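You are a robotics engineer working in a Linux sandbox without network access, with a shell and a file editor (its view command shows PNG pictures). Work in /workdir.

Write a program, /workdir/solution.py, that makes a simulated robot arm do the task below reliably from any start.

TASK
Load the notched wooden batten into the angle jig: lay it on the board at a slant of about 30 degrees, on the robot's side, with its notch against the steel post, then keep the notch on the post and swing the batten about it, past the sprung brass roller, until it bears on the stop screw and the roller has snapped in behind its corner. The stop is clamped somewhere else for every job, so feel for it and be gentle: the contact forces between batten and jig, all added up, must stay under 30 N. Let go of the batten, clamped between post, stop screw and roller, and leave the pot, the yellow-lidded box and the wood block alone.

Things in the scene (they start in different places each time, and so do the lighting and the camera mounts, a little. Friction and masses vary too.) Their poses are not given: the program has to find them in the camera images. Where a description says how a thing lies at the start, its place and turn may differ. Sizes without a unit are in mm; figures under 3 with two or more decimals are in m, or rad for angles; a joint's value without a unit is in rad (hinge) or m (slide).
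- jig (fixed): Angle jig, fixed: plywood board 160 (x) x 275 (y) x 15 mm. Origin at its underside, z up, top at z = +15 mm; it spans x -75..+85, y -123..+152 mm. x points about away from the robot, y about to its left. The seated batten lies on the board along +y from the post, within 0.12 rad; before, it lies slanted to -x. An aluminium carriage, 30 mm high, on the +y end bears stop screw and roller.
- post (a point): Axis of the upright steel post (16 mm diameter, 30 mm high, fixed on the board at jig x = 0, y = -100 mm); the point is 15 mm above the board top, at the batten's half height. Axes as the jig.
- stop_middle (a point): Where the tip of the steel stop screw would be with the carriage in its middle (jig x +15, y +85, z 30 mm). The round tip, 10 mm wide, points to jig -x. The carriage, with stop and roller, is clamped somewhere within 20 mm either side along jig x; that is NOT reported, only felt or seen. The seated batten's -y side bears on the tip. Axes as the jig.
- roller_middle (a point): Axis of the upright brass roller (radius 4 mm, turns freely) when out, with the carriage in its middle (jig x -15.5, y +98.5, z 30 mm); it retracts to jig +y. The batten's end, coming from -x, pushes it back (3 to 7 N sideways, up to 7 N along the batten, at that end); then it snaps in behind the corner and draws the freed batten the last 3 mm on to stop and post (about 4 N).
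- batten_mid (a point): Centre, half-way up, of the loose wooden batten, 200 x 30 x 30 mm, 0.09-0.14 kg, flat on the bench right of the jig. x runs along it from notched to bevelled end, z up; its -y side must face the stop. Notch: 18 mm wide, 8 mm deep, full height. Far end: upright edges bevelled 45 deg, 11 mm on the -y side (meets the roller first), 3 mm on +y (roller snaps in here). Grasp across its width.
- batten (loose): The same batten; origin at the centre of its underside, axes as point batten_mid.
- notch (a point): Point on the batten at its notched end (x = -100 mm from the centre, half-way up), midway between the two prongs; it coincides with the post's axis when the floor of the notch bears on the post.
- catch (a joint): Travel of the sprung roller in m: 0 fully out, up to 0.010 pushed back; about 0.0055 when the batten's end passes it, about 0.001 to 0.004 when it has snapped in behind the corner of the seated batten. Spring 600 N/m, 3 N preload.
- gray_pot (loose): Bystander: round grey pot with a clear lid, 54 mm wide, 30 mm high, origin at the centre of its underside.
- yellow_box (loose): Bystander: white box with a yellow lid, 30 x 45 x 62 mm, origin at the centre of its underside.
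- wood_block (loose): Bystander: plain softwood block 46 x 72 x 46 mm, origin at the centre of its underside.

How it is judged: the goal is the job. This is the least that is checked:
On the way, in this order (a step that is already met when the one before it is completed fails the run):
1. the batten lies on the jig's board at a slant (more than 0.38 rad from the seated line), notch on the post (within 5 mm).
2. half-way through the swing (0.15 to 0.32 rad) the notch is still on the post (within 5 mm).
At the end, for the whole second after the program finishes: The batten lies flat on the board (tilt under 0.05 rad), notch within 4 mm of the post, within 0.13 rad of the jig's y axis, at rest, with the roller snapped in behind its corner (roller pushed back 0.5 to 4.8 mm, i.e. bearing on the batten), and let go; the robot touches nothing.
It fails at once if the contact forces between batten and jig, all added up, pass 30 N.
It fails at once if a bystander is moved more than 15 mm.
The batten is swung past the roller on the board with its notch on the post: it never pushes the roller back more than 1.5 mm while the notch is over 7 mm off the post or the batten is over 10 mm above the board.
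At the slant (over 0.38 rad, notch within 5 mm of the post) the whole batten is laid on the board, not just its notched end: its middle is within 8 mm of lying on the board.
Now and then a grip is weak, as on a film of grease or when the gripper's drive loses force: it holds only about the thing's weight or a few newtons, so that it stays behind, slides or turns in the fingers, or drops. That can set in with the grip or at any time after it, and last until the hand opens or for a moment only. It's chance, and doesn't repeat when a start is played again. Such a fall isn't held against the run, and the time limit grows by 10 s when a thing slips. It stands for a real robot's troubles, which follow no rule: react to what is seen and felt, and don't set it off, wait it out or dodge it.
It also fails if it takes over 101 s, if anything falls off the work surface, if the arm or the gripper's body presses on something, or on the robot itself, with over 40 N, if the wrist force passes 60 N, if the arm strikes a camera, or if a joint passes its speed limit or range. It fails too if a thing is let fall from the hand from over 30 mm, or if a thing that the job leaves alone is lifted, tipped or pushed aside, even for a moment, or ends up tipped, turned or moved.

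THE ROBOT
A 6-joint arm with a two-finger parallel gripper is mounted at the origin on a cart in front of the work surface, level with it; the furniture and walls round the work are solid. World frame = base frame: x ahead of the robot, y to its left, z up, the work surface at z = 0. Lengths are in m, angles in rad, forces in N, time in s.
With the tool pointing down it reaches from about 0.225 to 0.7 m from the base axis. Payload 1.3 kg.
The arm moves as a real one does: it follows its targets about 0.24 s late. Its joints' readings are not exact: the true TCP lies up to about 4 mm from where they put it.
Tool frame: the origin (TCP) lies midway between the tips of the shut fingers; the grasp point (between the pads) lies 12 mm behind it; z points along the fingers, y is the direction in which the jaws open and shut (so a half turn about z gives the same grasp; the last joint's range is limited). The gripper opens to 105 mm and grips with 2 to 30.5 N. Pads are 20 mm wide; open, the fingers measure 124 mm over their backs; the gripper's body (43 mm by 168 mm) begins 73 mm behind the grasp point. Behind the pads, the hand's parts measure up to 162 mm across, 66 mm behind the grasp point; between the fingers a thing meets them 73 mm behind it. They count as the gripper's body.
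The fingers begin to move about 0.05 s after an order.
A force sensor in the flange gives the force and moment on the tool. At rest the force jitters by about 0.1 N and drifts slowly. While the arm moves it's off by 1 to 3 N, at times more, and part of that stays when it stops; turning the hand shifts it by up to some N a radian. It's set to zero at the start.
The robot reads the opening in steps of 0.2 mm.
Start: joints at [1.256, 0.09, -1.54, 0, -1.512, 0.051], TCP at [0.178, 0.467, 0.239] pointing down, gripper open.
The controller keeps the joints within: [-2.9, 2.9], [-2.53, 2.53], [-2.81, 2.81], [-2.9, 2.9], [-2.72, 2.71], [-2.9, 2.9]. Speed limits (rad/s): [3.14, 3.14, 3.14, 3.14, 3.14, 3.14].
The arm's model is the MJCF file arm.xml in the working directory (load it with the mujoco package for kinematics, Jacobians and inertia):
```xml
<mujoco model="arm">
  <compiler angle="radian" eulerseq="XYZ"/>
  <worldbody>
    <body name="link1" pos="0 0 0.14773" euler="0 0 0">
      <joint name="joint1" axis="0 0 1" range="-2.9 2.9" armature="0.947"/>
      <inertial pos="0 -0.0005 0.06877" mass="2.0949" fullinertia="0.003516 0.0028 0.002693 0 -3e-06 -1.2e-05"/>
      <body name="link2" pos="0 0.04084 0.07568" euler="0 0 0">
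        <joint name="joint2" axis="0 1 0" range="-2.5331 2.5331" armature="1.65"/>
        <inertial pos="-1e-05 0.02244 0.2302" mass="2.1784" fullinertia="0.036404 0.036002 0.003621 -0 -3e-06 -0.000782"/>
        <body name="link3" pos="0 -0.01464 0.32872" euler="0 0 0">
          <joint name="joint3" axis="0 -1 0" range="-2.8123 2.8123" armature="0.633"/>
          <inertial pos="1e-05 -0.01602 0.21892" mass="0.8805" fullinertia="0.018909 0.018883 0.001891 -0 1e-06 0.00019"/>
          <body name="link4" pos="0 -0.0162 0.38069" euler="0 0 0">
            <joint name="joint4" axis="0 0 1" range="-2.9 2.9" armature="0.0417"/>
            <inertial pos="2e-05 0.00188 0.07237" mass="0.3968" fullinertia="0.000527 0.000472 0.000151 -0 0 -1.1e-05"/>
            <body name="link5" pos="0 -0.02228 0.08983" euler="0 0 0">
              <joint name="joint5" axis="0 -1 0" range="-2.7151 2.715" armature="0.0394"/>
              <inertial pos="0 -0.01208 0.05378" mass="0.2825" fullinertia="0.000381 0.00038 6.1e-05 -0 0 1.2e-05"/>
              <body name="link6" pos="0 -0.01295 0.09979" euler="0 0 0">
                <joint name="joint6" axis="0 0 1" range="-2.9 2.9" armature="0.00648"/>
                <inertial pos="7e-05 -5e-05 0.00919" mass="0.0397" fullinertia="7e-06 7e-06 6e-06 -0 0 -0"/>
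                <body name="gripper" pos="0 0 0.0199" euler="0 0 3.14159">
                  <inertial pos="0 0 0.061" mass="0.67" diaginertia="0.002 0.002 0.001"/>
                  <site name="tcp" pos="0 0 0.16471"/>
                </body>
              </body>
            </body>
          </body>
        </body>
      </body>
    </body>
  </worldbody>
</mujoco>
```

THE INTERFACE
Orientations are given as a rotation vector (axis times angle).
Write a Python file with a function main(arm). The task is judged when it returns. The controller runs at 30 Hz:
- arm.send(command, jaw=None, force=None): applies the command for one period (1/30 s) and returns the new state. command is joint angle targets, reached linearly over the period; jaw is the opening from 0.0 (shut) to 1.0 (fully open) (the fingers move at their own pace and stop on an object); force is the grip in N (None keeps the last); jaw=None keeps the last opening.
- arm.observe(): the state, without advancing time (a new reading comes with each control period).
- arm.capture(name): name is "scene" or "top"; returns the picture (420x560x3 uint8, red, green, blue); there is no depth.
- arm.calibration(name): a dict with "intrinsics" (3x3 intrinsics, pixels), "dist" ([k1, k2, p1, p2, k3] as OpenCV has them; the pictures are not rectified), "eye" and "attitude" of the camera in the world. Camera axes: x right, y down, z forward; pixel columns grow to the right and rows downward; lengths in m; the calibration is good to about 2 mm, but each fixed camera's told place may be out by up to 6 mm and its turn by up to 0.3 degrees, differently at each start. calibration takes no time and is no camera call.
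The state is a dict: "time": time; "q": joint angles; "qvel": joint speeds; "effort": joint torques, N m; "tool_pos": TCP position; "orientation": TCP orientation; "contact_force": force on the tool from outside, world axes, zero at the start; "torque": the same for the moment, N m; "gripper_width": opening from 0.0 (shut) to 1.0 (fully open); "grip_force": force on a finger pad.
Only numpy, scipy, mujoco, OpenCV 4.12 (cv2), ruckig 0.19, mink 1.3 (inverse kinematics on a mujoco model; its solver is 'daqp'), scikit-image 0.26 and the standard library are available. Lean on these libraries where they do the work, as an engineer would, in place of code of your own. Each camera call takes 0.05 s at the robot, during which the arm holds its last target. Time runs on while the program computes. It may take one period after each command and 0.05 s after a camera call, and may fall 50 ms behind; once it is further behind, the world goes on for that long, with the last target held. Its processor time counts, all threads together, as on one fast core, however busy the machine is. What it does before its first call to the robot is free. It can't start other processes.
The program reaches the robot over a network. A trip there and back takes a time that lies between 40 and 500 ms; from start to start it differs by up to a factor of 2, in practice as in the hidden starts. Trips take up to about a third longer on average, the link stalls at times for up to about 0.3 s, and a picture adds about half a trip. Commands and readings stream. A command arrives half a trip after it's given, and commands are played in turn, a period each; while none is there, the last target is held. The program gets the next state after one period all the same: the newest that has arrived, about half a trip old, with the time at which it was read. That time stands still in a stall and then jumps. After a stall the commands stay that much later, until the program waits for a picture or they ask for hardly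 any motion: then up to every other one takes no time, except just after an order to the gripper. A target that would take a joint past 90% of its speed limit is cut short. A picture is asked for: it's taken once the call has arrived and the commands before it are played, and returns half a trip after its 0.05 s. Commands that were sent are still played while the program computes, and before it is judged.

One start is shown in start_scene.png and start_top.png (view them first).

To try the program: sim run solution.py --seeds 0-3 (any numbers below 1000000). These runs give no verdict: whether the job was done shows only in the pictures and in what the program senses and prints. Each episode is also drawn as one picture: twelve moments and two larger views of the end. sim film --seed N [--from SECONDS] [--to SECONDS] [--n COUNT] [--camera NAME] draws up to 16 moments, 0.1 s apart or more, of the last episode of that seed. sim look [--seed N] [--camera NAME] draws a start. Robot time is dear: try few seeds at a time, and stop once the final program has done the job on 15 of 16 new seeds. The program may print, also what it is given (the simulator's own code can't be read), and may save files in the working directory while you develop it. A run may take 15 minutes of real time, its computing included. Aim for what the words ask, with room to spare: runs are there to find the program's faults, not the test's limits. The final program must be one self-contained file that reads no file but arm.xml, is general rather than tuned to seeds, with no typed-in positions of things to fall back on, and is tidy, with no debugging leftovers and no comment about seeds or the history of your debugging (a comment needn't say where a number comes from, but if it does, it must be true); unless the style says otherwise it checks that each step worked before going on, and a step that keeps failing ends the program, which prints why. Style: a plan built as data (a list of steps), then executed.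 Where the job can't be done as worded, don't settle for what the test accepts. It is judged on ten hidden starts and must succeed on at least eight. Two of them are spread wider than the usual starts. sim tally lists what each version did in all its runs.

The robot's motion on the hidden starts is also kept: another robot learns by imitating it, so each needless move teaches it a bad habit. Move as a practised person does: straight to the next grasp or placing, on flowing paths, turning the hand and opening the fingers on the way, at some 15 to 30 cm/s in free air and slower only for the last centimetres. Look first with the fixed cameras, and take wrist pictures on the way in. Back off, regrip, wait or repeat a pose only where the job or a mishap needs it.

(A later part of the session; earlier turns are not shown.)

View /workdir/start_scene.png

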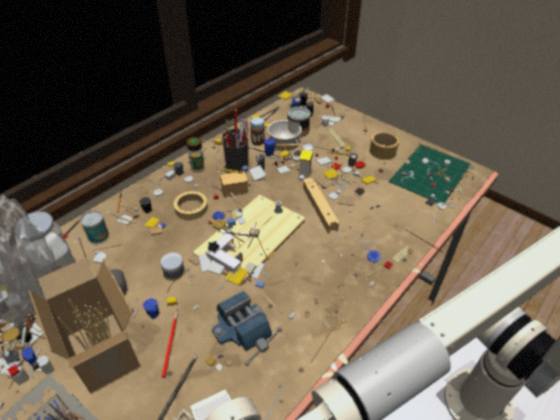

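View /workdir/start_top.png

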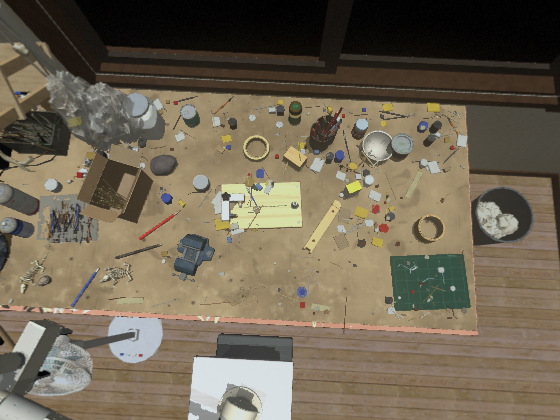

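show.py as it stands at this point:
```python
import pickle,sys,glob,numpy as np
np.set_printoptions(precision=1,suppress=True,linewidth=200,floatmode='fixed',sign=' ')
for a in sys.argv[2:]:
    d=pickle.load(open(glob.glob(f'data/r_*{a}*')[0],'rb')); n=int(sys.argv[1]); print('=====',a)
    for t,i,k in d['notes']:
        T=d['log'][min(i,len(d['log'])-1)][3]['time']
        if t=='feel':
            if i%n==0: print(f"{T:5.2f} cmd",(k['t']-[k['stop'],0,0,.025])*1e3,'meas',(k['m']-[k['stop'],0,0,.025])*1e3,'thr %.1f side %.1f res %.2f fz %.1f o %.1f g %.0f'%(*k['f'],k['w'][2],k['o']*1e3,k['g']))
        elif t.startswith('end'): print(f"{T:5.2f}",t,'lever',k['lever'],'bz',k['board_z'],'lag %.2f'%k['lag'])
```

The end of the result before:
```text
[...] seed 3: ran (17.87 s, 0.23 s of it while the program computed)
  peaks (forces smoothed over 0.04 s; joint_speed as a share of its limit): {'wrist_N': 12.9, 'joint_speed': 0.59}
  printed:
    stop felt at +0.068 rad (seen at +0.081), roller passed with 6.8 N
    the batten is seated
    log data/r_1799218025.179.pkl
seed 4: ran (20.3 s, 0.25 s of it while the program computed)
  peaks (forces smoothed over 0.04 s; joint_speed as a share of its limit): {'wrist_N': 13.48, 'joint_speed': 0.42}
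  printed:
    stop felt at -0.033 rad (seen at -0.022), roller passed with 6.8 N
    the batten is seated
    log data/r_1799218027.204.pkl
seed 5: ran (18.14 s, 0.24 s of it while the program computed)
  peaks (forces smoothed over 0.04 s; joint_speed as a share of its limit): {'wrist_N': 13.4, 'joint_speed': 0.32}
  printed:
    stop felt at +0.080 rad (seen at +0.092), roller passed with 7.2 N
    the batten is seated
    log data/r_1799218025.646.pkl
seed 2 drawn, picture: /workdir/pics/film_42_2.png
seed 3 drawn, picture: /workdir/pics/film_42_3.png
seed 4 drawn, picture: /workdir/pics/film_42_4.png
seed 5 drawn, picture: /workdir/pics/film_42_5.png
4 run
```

```bash
cd /workdir; python show.py 3 8026.080 8027.204
```

View /workdir/pics/film_42_2.png

```text
===== 8026.080
 0.66 end survey lever None bz None lag 0.60
 5.39 end grasp lever 0.1 bz 0.025479585772543042 lag 0.32
 8.60 end lay lever 0.1 bz 0.02516043414166 lag 0.32
 8.60 end sight lever 0.09670525549964835 bz 0.02516043414166 lag 0.32
 8.62 cmd [553.3  38.3  -2.2  -0.2] meas [553.4  38.3  -3.4   0.2] thr 0.4 side 0.4 res 0.04 fz 2.7 o 29.9 g 12
 8.72 cmd [553.3  36.3  -0.9  -0.2] meas [553.4  38.3  -3.4   0.2] thr 0.6 side 0.6 res 0.08 fz 3.8 o 29.9 g 12
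 8.82 cmd [553.3  32.3  -0.4  -0.2] meas [553.4  38.3  -3.4   0.2] thr 0.5 side 0.5 res 0.07 fz 4.0 o 29.9 g 12
 8.93 cmd [553.3  26.5  -0.2  -0.2] meas [553.9  38.2  -3.5   0.1] thr 0.7 side 0.3 res 0.01 fz 5.3 o 29.9 g 12
 9.03 cmd [553.3  20.5  -0.1  -0.2] meas [556.4  36.6  -2.9   0.1] thr 1.9 side -0.3 res -0.07 fz 5.5 o 29.9 g 12
 9.13 cmd [553.3  15.0  -0.0  -0.2] meas [556.5  33.5  -1.9   0.1] thr 3.1 side -0.3 res -0.06 fz 8.2 o 29.9 g 12
 9.22 cmd [553.3  11.2  -0.0  -0.2] meas [556.3  28.5  -1.4   0.1] thr 3.8 side 0.0 res -0.01 fz 9.3 o 29.9 g 12
 9.33 cmd [553.3   8.4  -0.0  -0.2] meas [556.0  23.1  -1.1   0.1] thr 3.8 side 0.1 res 0.00 fz 9.2 o 29.9 g 12
 9.42 cmd [553.3   6.5  -0.0  -0.2] meas [555.8  17.8  -1.0   0.2] thr 3.7 side 0.2 res 0.01 fz 10.1 o 29.9 g 12
 9.53 cmd [553.3   5.2  -0.0  -0.2] meas [555.7  14.0  -0.9   0.2] thr 3.8 side 0.2 res 0.01 fz 10.0 o 29.9 g 12
 9.62 cmd [553.3   4.2  -0.0  -0.2] meas [555.7  11.5  -0.9   0.2] thr 3.8 side 0.2 res 0.01 fz 9.9 o 29.9 g 12
 9.73 cmd [553.3   3.5  -0.0  -0.2] meas [555.7  10.7  -0.9   0.2] thr 3.8 side 0.2 res 0.01 fz 9.8 o 29.9 g 12
 9.82 cmd [553.3   2.7   0.0  -0.2] meas [555.7   7.4  -0.8   0.2] thr 3.8 side 0.2 res 0.01 fz 10.0 o 29.9 g 12
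 9.93 cmd [553.3   1.9   0.0  -0.2] meas [555.7   6.5  -0.8   0.2] thr 3.9 side 0.2 res 0.01 fz 10.1 o 29.9 g 12
10.03 cmd [553.3   1.1   0.0  -0.2] meas [555.9   5.8  -0.8   0.2] thr 3.9 side 0.2 res 0.01 fz 10.1 o 29.9 g 12
10.12 cmd [553.3   0.4   0.0  -0.2] meas [555.9   5.1  -0.8   0.2] thr 3.9 side 0.2 res 0.01 fz 10.2 o 29.9 g 12
10.23 cmd [553.3  -0.4   0.1  -0.2] meas [555.9   4.4  -0.8   0.2] thr 3.9 side 0.2 res 0.00 fz 9.9 o 29.9 g 12
10.33 cmd [553.3  -1.2   0.1  -0.2] meas [555.9   3.6  -0.8   0.2] thr 3.9 side 0.2 res 0.01 fz 9.9 o 29.9 g 12
10.43 cmd [553.3  -1.9   0.1  -0.2] meas [555.9   2.9  -0.8   0.2] thr 3.9 side 0.2 res 0.01 fz 9.8 o 29.9 g 12
10.53 cmd [553.3  -2.7   0.1  -0.2] meas [555.9   2.1  -0.8   0.2] thr 3.9 side 0.2 res 0.01 fz 10.0 o 29.9 g 12
10.62 cmd [553.3  -3.5   0.1  -0.2] meas [555.9   1.3  -0.8   0.2] thr 3.9 side 0.2 res 0.01 fz 9.8 o 29.9 g 12
10.72 cmd [553.3  -4.3   0.1  -0.2] meas [555.9   0.6  -0.8   0.2] thr 3.9 side 0.2 res 0.01 fz 10.0 o 29.9 g 12
10.82 cmd [553.3  -5.0   0.2  -0.2] meas [555.9  -0.2  -0.8   0.2] thr 3.9 side 0.2 res 0.01 fz 10.0 o 29.9 g 12
10.93 cmd [553.3  -5.8   0.2  -0.2] meas [555.9  -0.9  -0.7   0.2] thr 3.9 side 0.2 res 0.01 fz 10.3 o 29.9 g 12
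11.00 end seat notch lever 0.09670525549964835 bz 0.02516043414166 lag 0.32
11.03 cmd [553.3  -5.2   0.9  -0.2] meas [556.1  -0.0  -0.0   0.2] thr 5.5 side 0.1 res -0.00 fz 10.8 o 29.9 g 12
11.12 cmd [546.7  -3.0   0.9  -0.2] meas [556.2  -0.0  -0.0   0.2] thr 7.4 side 0.4 res -0.01 fz 12.0 o 29.9 g 12
11.22 cmd [530.0  -1.7   1.0  -0.2] meas [556.4  -0.0  -0.0   0.2] thr 9.2 side 0.7 res -0.01 fz 13.5 o 29.9 g 30
11.33 cmd [503.3  -0.8   1.0  -0.2] meas [556.5  -0.0  -0.0   0.2] thr 10.7 side 1.0 res -0.00 fz 14.6 o 29.9 g 30
11.43 cmd [466.7  -0.0   1.1  -0.2] meas [555.7  -0.0   0.0   0.2] thr 11.1 side 0.9 res 0.04 fz 14.9 o 29.9 g 30
11.53 cmd [426.7   0.7   1.1  -0.2] meas [547.9  -0.0   0.3   0.2] thr 9.3 side -1.4 res 0.21 fz 12.8 o 29.9 g 30
11.63 cmd [386.7   1.3   1.0  -0.2] meas [530.7  -0.0   0.8   0.2] thr 6.0 side -2.2 res 0.20 fz 10.1 o 29.9 g 30
11.73 cmd [346.7   1.7   0.8  -0.2] meas [501.6  -0.0   1.3   0.2] thr 4.4 side -1.4 res 0.26 fz 9.8 o 29.9 g 30
11.83 cmd [306.7   1.8   0.7  -0.2] meas [470.5  -0.0   1.5   0.2] thr 3.3 side -0.6 res 0.33 fz 10.5 o 29.9 g 30
11.93 cmd [266.7   1.9   0.7  -0.2] meas [429.8  -0.0   1.8   0.2] thr 2.0 side -0.1 res 0.36 fz 10.5 o 29.9 g 30
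12.03 cmd [226.7   1.9   0.7  -0.2] meas [ 393.5    0.0    2.0    0.2] thr 1.0 side 0.3 res 0.37 fz 10.8 o 29.9 g 30
12.12 cmd [186.7   1.9   0.7  -0.2] meas [ 353.7    0.0    2.0    0.2] thr 0.4 side 0.4 res 0.37 fz 10.0 o 29.9 g 30
12.22 cmd [149.8   1.8   0.8  -0.2] meas [ 313.8    0.1    1.9    0.2] thr 0.2 side 0.5 res 0.37 fz 9.5 o 29.9 g 30
12.32 cmd [120.6   1.6   0.8  -0.2] meas [ 270.5    0.2    1.8    0.2] thr 0.2 side 0.5 res 0.38 fz 10.0 o 29.9 g 30
12.43 cmd [97.4  1.4  0.8 -0.2] meas [ 230.7    0.2    1.7    0.2] thr 0.2 side 0.5 res 0.37 fz 10.1 o 29.9 g 30
12.53 cmd [78.9  1.3  0.9 -0.2] meas [ 192.2    0.2    1.6    0.2] thr 0.2 side 0.5 res 0.37 fz 9.9 o 29.9 g 30
12.63 cmd [64.3  1.1  0.9 -0.2] meas [ 157.6    0.1    1.6    0.3] thr 0.3 side 0.5 res 0.38 fz 9.4 o 29.9 g 30
12.73 cmd [52.7  0.9  1.0 -0.2] meas [130.8  -0.0   1.5   0.3] thr 0.3 side 0.5 res 0.42 fz 10.1 o 29.9 g 30
12.83 cmd [43.5  0.7  1.0 -0.2] meas [110.8  -0.1   2.1   0.3] thr 0.4 side -0.4 res 1.13 fz 12.8 o 29.9 g 30
12.93 cmd [36.2  0.5  0.9 -0.2] meas [89.9 -0.1  2.1  0.3] thr 0.6 side -1.2 res 1.22 fz 12.6 o 29.9 g 30
13.03 cmd [30.4  0.4  0.9 -0.2] meas [71.1 -0.1  2.0  0.3] thr 1.8 side 0.6 res 0.54 fz 11.0 o 29.9 g 30
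13.12 cmd [25.7  0.3  1.0 -0.2] meas [58.6 -0.1  2.0  0.3] thr 2.2 side 1.6 res 0.53 fz 11.6 o 29.9 g 30
13.22 cmd [21.4  0.2  1.1 -0.2] meas [48.0 -0.1  2.0  0.3] thr 2.3 side 1.6 res 0.53 fz 11.7 o 29.9 g 30
13.32 cmd [17.1  0.2  1.2 -0.2] meas [40.3 -0.1  2.0  0.3] thr 2.4 side 1.8 res 0.55 fz 11.8 o 29.9 g 30
13.43 cmd [12.8  0.1  1.4 -0.2] meas [34.3 -0.1  2.0  0.3] thr 2.4 side 1.9 res 0.56 fz 12.0 o 29.9 g 30
13.53 cmd [ 8.5  0.1  1.5 -0.2] meas [29.3 -0.1  2.0  0.3] thr 2.5 side 1.8 res 0.56 fz 12.0 o 29.9 g 30
13.63 cmd [ 4.1  0.1  1.7 -0.2] meas [24.9 -0.1  2.0  0.3] thr 2.5 side 1.6 res 0.55 fz 11.7 o 29.9 g 30
13.72 cmd [-0.2  0.1  1.8 -0.2] meas [20.9 -0.1  2.0  0.3] thr 2.4 side 1.5 res 0.53 fz 11.5 o 29.9 g 30
13.83 cmd [-4.5  0.1  1.9 -0.2] meas [16.4 -0.1  2.0  0.3] thr 2.3 side 1.2 res 0.52 fz 10.9 o 29.9 g 30
13.93 cmd [-8.8  0.1  2.0 -0.2] meas [11.8 -0.1  2.0  0.3] thr 2.3 side 0.8 res 0.43 fz 10.3 o 29.9 g 30
14.03 cmd [-13.2   0.1   2.0  -0.2] meas [ 6.5 -0.1  2.0  0.3] thr 2.2 side 0.2 res 0.15 fz 8.6 o 29.9 g 30
14.13 cmd [-17.5   0.0   2.1  -0.2] meas [ 0.3 -0.1  1.8  0.3] thr 1.9 side 0.1 res -0.24 fz 6.6 o 29.9 g 30
14.23 cmd [-21.8   0.0   2.1  -0.2] meas [-4.6 -0.1  1.8  0.3] thr 1.4 side 0.8 res -0.48 fz 6.5 o 29.9 g 30
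14.33 cmd [-26.1  -0.1   2.2  -0.2] meas [-6.9 -0.1  1.9  0.3] thr 1.2 side 1.4 res -0.14 fz 8.2 o 29.9 g 30
14.43 cmd [-30.4  -0.1   2.3  -0.2] meas [-8.8 -0.1  2.1  0.3] thr 1.2 side 0.7 res 0.27 fz 9.2 o 29.9 g 30
14.53 cmd [-34.8  -0.2   2.3  -0.2] meas [-10.5  -0.1   2.2   0.3] thr 1.2 side -0.3 res 0.62 fz 10.2 o 29.9 g 30
14.53 end swing lever 0.09670525549964835 bz 0.02516043414166 lag 0.32
16.63 end let go lever 0.09670525549964835 bz 0.02516043414166 lag 0.32
16.63 end verify lever 0.09670525549964835 bz 0.02516043414166 lag 0.32
===== 8027.204
 0.72 end survey lever None bz None lag 0.60
 5.31 end grasp lever 0.1 bz 0.025410778178474425 lag 0.42
 9.49 end lay lever 0.1 bz 0.02550738578202335 lag 0.42
 9.49 end sight lever 0.0938896837181178 bz 0.02550738578202335 lag 0.42
 9.53 cmd [ 545.2   35.8    1.9    0.1] meas [ 545.2   35.7    2.0    0.5] thr 0.3 side 0.4 res 0.07 fz 3.1 o 29.9 g 12
 9.61 cmd [ 545.2   33.8    0.8    0.1] meas [ 545.2   35.7    2.0    0.5] thr 0.8 side 1.0 res 0.16 fz 5.8 o 29.9 g 12
 9.72 cmd [ 545.2   29.8    0.3    0.1] meas [ 545.2   35.7    2.0    0.5] thr 1.0 side 1.2 res 0.19 fz 6.6 o 29.9 g 12
 9.83 cmd [ 545.2   24.0    0.1    0.1] meas [ 545.2   35.7    2.0    0.5] thr 1.3 side 1.5 res 0.23 fz 8.2 o 29.9 g 12
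 9.92 cmd [ 545.2   18.0    0.1    0.1] meas [ 546.4   35.5    1.4    0.5] thr 1.8 side 1.8 res 0.23 fz 11.0 o 30.1 g 12
10.03 cmd [ 545.2   13.2    0.0    0.1] meas [549.8  34.2  -0.6   0.5] thr 2.4 side 1.4 res 0.18 fz 10.8 o 29.9 g 12
10.11 cmd [ 545.2    9.9    0.0    0.1] meas [551.1  31.6  -1.5   0.5] thr 3.1 side 0.6 res 0.08 fz 9.5 o 29.9 g 12
10.23 cmd [ 545.2    7.5    0.0    0.1] meas [551.5  25.5  -2.2   0.5] thr 3.0 side 0.4 res 0.04 fz 9.0 o 29.9 g 12
10.32 cmd [ 545.2    5.9    0.0    0.1] meas [551.3  20.8  -2.3   0.5] thr 2.9 side 0.4 res 0.03 fz 9.1 o 29.9 g 12
10.43 cmd [ 545.2    4.7    0.0    0.1] meas [551.2  17.0  -2.3   0.5] thr 2.9 side 0.4 res 0.04 fz 8.6 o 29.9 g 12
10.53 cmd [ 545.2    3.9    0.0    0.1] meas [551.1  13.4  -2.3   0.5] thr 2.9 side 0.4 res 0.03 fz 9.0 o 29.9 g 12
10.62 cmd [ 545.2    3.3    0.0    0.1] meas [551.2  11.3  -2.4   0.5] thr 2.9 side 0.4 res 0.03 fz 8.9 o 29.9 g 12
10.73 cmd [ 545.2    2.7    0.0    0.1] meas [551.2   9.5  -2.4   0.5] thr 3.0 side 0.4 res 0.03 fz 9.0 o 29.9 g 12
10.83 cmd [ 545.2    2.1    0.0    0.1] meas [551.3   8.5  -2.4   0.5] thr 3.0 side 0.4 res 0.03 fz 8.9 o 29.9 g 12
10.92 cmd [ 545.2    1.5    0.0    0.1] meas [551.3   7.4  -2.4   0.5] thr 3.0 side 0.4 res 0.03 fz 9.1 o 29.9 g 12
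11.03 cmd [ 545.2    0.9    0.0    0.1] meas [551.3   6.6  -2.4   0.5] thr 3.0 side 0.3 res 0.03 fz 9.1 o 29.9 g 12
11.12 cmd [ 545.2    0.3    0.1    0.1] meas [551.3   6.0  -2.4   0.5] thr 3.0 side 0.3 res 0.03 fz 9.2 o 29.9 g 12
11.23 cmd [545.2  -0.2   0.1   0.1] meas [551.4   5.5  -2.4   0.5] thr 3.0 side 0.3 res 0.03 fz 9.2 o 29.9 g 12
11.33 cmd [545.2  -0.8   0.1   0.1] meas [551.4   4.8  -2.4   0.5] thr 3.0 side 0.3 res 0.03 fz 9.3 o 29.9 g 12
11.43 cmd [545.2  -1.4   0.1   0.1] meas [551.4   4.3  -2.4   0.5] thr 3.0 side 0.3 res 0.03 fz 9.1 o 29.9 g 12
11.53 cmd [545.2  -2.0   0.1   0.1] meas [551.4   3.6  -2.4   0.5] thr 3.0 side 0.3 res 0.03 fz 9.3 o 29.9 g 12
11.63 cmd [545.2  -2.6   0.2   0.1] meas [551.4   3.0  -2.3   0.5] thr 3.0 side 0.3 res 0.02 fz 9.0 o 29.9 g 12
11.73 cmd [545.2  -3.2   0.2   0.1] meas [551.4   2.5  -2.3   0.5] thr 3.0 side 0.3 res 0.02 fz 8.9 o 29.9 g 12
11.82 cmd [545.2  -3.8   0.2   0.1] meas [551.4   1.8  -2.3   0.5] thr 3.0 side 0.3 res 0.02 fz 9.1 o 29.9 g 12
11.93 cmd [545.2  -4.4   0.2   0.1] meas [551.2   1.3  -2.2   0.5] thr 3.0 side 0.3 res 0.02 fz 9.2 o 30.1 g 12
12.03 cmd [545.2  -5.0   0.2   0.1] meas [551.1   0.9  -2.2   0.5] thr 3.4 side 0.6 res 0.00 fz 9.5 o 30.1 g 12
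12.12 cmd [545.2  -5.6   0.3   0.1] meas [550.9   0.3  -2.0   0.5] thr 3.7 side 0.9 res -0.01 fz 9.8 o 30.1 g 12
12.22 cmd [545.2  -6.2   0.3   0.1] meas [550.8  -0.2  -1.9   0.5] thr 3.9 side 1.1 res -0.00 fz 9.8 o 30.1 g 12
12.31 cmd [545.2  -6.8   0.4   0.1] meas [550.7  -0.8  -1.8   0.5] thr 3.9 side 1.2 res 0.01 fz 9.7 o 30.1 g 12
12.43 cmd [545.2  -7.4   0.4   0.1] meas [550.6  -1.5  -1.8   0.5] thr 3.8 side 1.3 res 0.01 fz 10.0 o 30.1 g 12
12.50 end seat notch lever 0.0938896837181178 bz 0.02550738578202335 lag 0.42
12.53 cmd [545.2  -6.1   2.2   0.1] meas [550.8   0.0  -0.0   0.5] thr 5.0 side 1.3 res -0.00 fz 10.6 o 30.1 g 12
12.62 cmd [538.6  -3.6   2.3   0.1] meas [551.1  -0.0  -0.0   0.5] thr 6.3 side 1.6 res 0.00 fz 11.1 o 30.1 g 12
12.73 cmd [521.9  -2.1   2.4   0.1] meas [550.8  -0.0  -0.0   0.5] thr 7.4 side 2.0 res -0.03 fz 11.8 o 29.9 g 30
12.82 cmd [495.2  -1.2   2.6   0.1] meas [550.9  -0.0  -0.0   0.5] thr 8.2 side 2.3 res -0.06 fz 12.3 o 29.9 g 30
12.93 cmd [458.6  -0.6   2.7   0.1] meas [549.6  -0.0   0.1   0.5] thr 8.3 side 2.1 res -0.01 fz 12.3 o 29.9 g 30
13.03 cmd [418.6  -0.1   2.8   0.1] meas [540.9  -0.0   0.5   0.5] thr 6.3 side -0.4 res 0.18 fz 10.8 o 29.9 g 30
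13.13 cmd [ 378.6    0.2    2.7    0.1] meas [523.2  -0.0   1.2   0.5] thr 3.6 side -1.0 res 0.22 fz 9.3 o 29.9 g 30
13.22 cmd [ 338.6    0.5    2.7    0.1] meas [493.4  -0.1   1.7   0.6] thr 2.7 side -0.2 res 0.30 fz 9.1 o 29.9 g 30
13.33 cmd [ 298.6    0.6    2.7    0.1] meas [459.1  -0.1   2.2   0.6] thr 1.6 side 0.2 res 0.33 fz 9.4 o 29.9 g 30
13.43 cmd [ 258.6    0.6    2.7    0.1] meas [422.0  -0.1   2.1   0.6] thr 0.8 side -0.0 res 0.35 fz 9.1 o 29.9 g 30
13.52 cmd [ 218.6    0.6    2.7    0.1] meas [ 386.4    0.0    2.1    0.6] thr 0.3 side -0.3 res 0.36 fz 8.6 o 29.9 g 30
13.62 cmd [ 178.6    0.5    2.7    0.1] meas [ 347.0    0.2    2.1    0.6] thr 0.3 side -0.4 res 0.37 fz 8.4 o 29.9 g 30
13.73 cmd [ 143.4    0.4    2.7    0.1] meas [ 304.0    0.4    2.1    0.6] thr 0.4 side -0.4 res 0.38 fz 8.4 o 29.9 g 30
13.83 cmd [ 115.5    0.3    2.6    0.1] meas [ 264.2    0.5    2.0    0.6] thr 0.5 side -0.5 res 0.38 fz 8.2 o 29.9 g 30
13.93 cmd [ 93.3   0.1   2.6   0.1] meas [ 224.5    0.6    2.0    0.6] thr 0.6 side -0.5 res 0.38 fz 8.3 o 29.9 g 30
14.03 cmd [ 75.7   0.0   2.6   0.1] meas [ 186.8    0.6    1.9    0.6] thr 0.6 side -0.5 res 0.38 fz 8.5 o 29.9 g 30
14.13 cmd [61.8 -0.1  2.5  0.1] meas [ 153.7    0.5    1.9    0.6] thr 0.6 side -0.4 res 0.38 fz 8.5 o 29.9 g 30
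14.23 cmd [50.7 -0.2  2.5  0.1] meas [ 129.7    0.2    2.0    0.6] thr 0.1 side -0.6 res 0.66 fz 9.3 o 29.9 g 30
14.33 cmd [41.9 -0.4  2.5  0.1] meas [111.1  -0.3   2.3   0.6] thr -1.3 side -1.7 res 1.23 fz 10.4 o 29.9 g 30
14.43 cmd [34.9 -0.6  2.3  0.1] meas [90.1 -0.5  2.3  0.6] thr -2.6 side -2.2 res 1.14 fz 9.6 o 29.9 g 30
14.53 cmd [29.4 -0.8  2.2  0.1] meas [71.2 -0.5  2.1  0.6] thr -2.9 side -0.5 res 0.52 fz 9.2 o 29.9 g 30
14.63 cmd [24.9 -1.1  2.2  0.1] meas [60.6 -0.5  2.1  0.6] thr -3.2 side 0.4 res 0.52 fz 9.7 o 29.9 g 30
14.72 cmd [21.4 -1.4  2.3  0.1] meas [52.0 -0.5  2.0  0.6] thr -3.5 side 0.5 res 0.53 fz 9.6 o 29.9 g 30
14.82 cmd [18.1 -1.8  2.3  0.1] meas [43.3 -0.6  2.0  0.6] thr -3.1 side 0.7 res 0.53 fz 9.5 o 29.9 g 30
14.92 cmd [14.8 -2.1  2.3  0.1] meas [37.6 -0.6  2.0  0.6] thr -2.6 side 0.9 res 0.53 fz 9.8 o 29.9 g 30
15.03 cmd [11.5 -2.5  2.4  0.1] meas [33.2 -0.6  2.0  0.7] thr -2.0 side 1.0 res 0.52 fz 9.6 o 29.9 g 30
15.12 cmd [ 8.1 -2.8  2.5  0.1] meas [30.3 -0.6  2.0  0.7] thr -1.5 side 1.0 res 0.52 fz 9.7 o 29.9 g 30
15.22 cmd [ 4.8 -3.1  2.5  0.1] meas [26.8 -0.6  2.0  0.7] thr -0.9 side 1.0 res 0.53 fz 9.5 o 29.9 g 30
15.33 cmd [ 1.5 -3.3  2.6  0.1] meas [24.0 -0.6  2.0  0.7] thr -0.5 side 1.0 res 0.53 fz 9.6 o 29.9 g 30
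15.42 cmd [-1.8 -3.5  2.7  0.1] meas [20.5 -0.6  2.0  0.7] thr -0.1 side 0.9 res 0.54 fz 9.6 o 29.9 g 30
15.53 cmd [-5.2 -3.7  2.7  0.1] meas [17.5 -0.6  2.0  0.7] thr 0.2 side 0.8 res 0.54 fz 9.8 o 29.9 g 30
15.63 cmd [-8.5 -3.9  2.8  0.1] meas [15.3 -0.6  2.0  0.7] thr 0.5 side 0.7 res 0.55 fz 9.6 o 29.9 g 30
15.72 cmd [-11.8  -3.9   2.8   0.1] meas [10.8 -0.6  1.9  0.7] thr 0.8 side 0.6 res 0.44 fz 9.2 o 29.9 g 30
15.82 cmd [-15.1  -4.0   2.8   0.1] meas [ 6.3 -0.6  1.9  0.7] thr 1.2 side 0.4 res 0.18 fz 8.4 o 29.9 g 30
15.93 cmd [-18.4  -4.0   2.9   0.1] meas [ 1.1 -0.6  1.7  0.7] thr 1.5 side 0.2 res -0.20 fz 7.0 o 29.9 g 30
15.98 cmd [-21.8  -4.0   2.9   0.1] meas [-3.7 -0.6  1.7  0.7] thr 2.5 side 0.6 res -0.47 fz 6.3 o 29.9 g 30
16.13 cmd [-25.1  -4.0   2.9   0.1] meas [-6.4 -0.6  1.8  0.7] thr 3.3 side 1.0 res -0.38 fz 7.0 o 29.9 g 30
16.23 cmd [-28.4  -4.0   3.0   0.1] meas [-7.8 -0.6  1.9  0.7] thr 3.8 side 0.4 res -0.00 fz 8.0 o 29.9 g 30
16.31 cmd [-31.7  -3.9   3.0   0.1] meas [-8.8 -0.6  2.0  0.7] thr 3.6 side -0.2 res 0.24 fz 8.2 o 29.9 g 30
16.43 cmd [-35.1  -3.9   3.0   0.1] meas [-10.2  -0.6   2.1   0.7] thr 3.5 side -0.7 res 0.45 fz 8.7 o 29.9 g 30
16.49 end swing lever 0.0938896837181178 bz 0.02550738578202335 lag 0.42
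18.63 end let go lever 0.0938896837181178 bz 0.02550738578202335 lag 0.42
18.63 end verify lever 0.0938896837181178 bz 0.02550738578202335 lag 0.42
```

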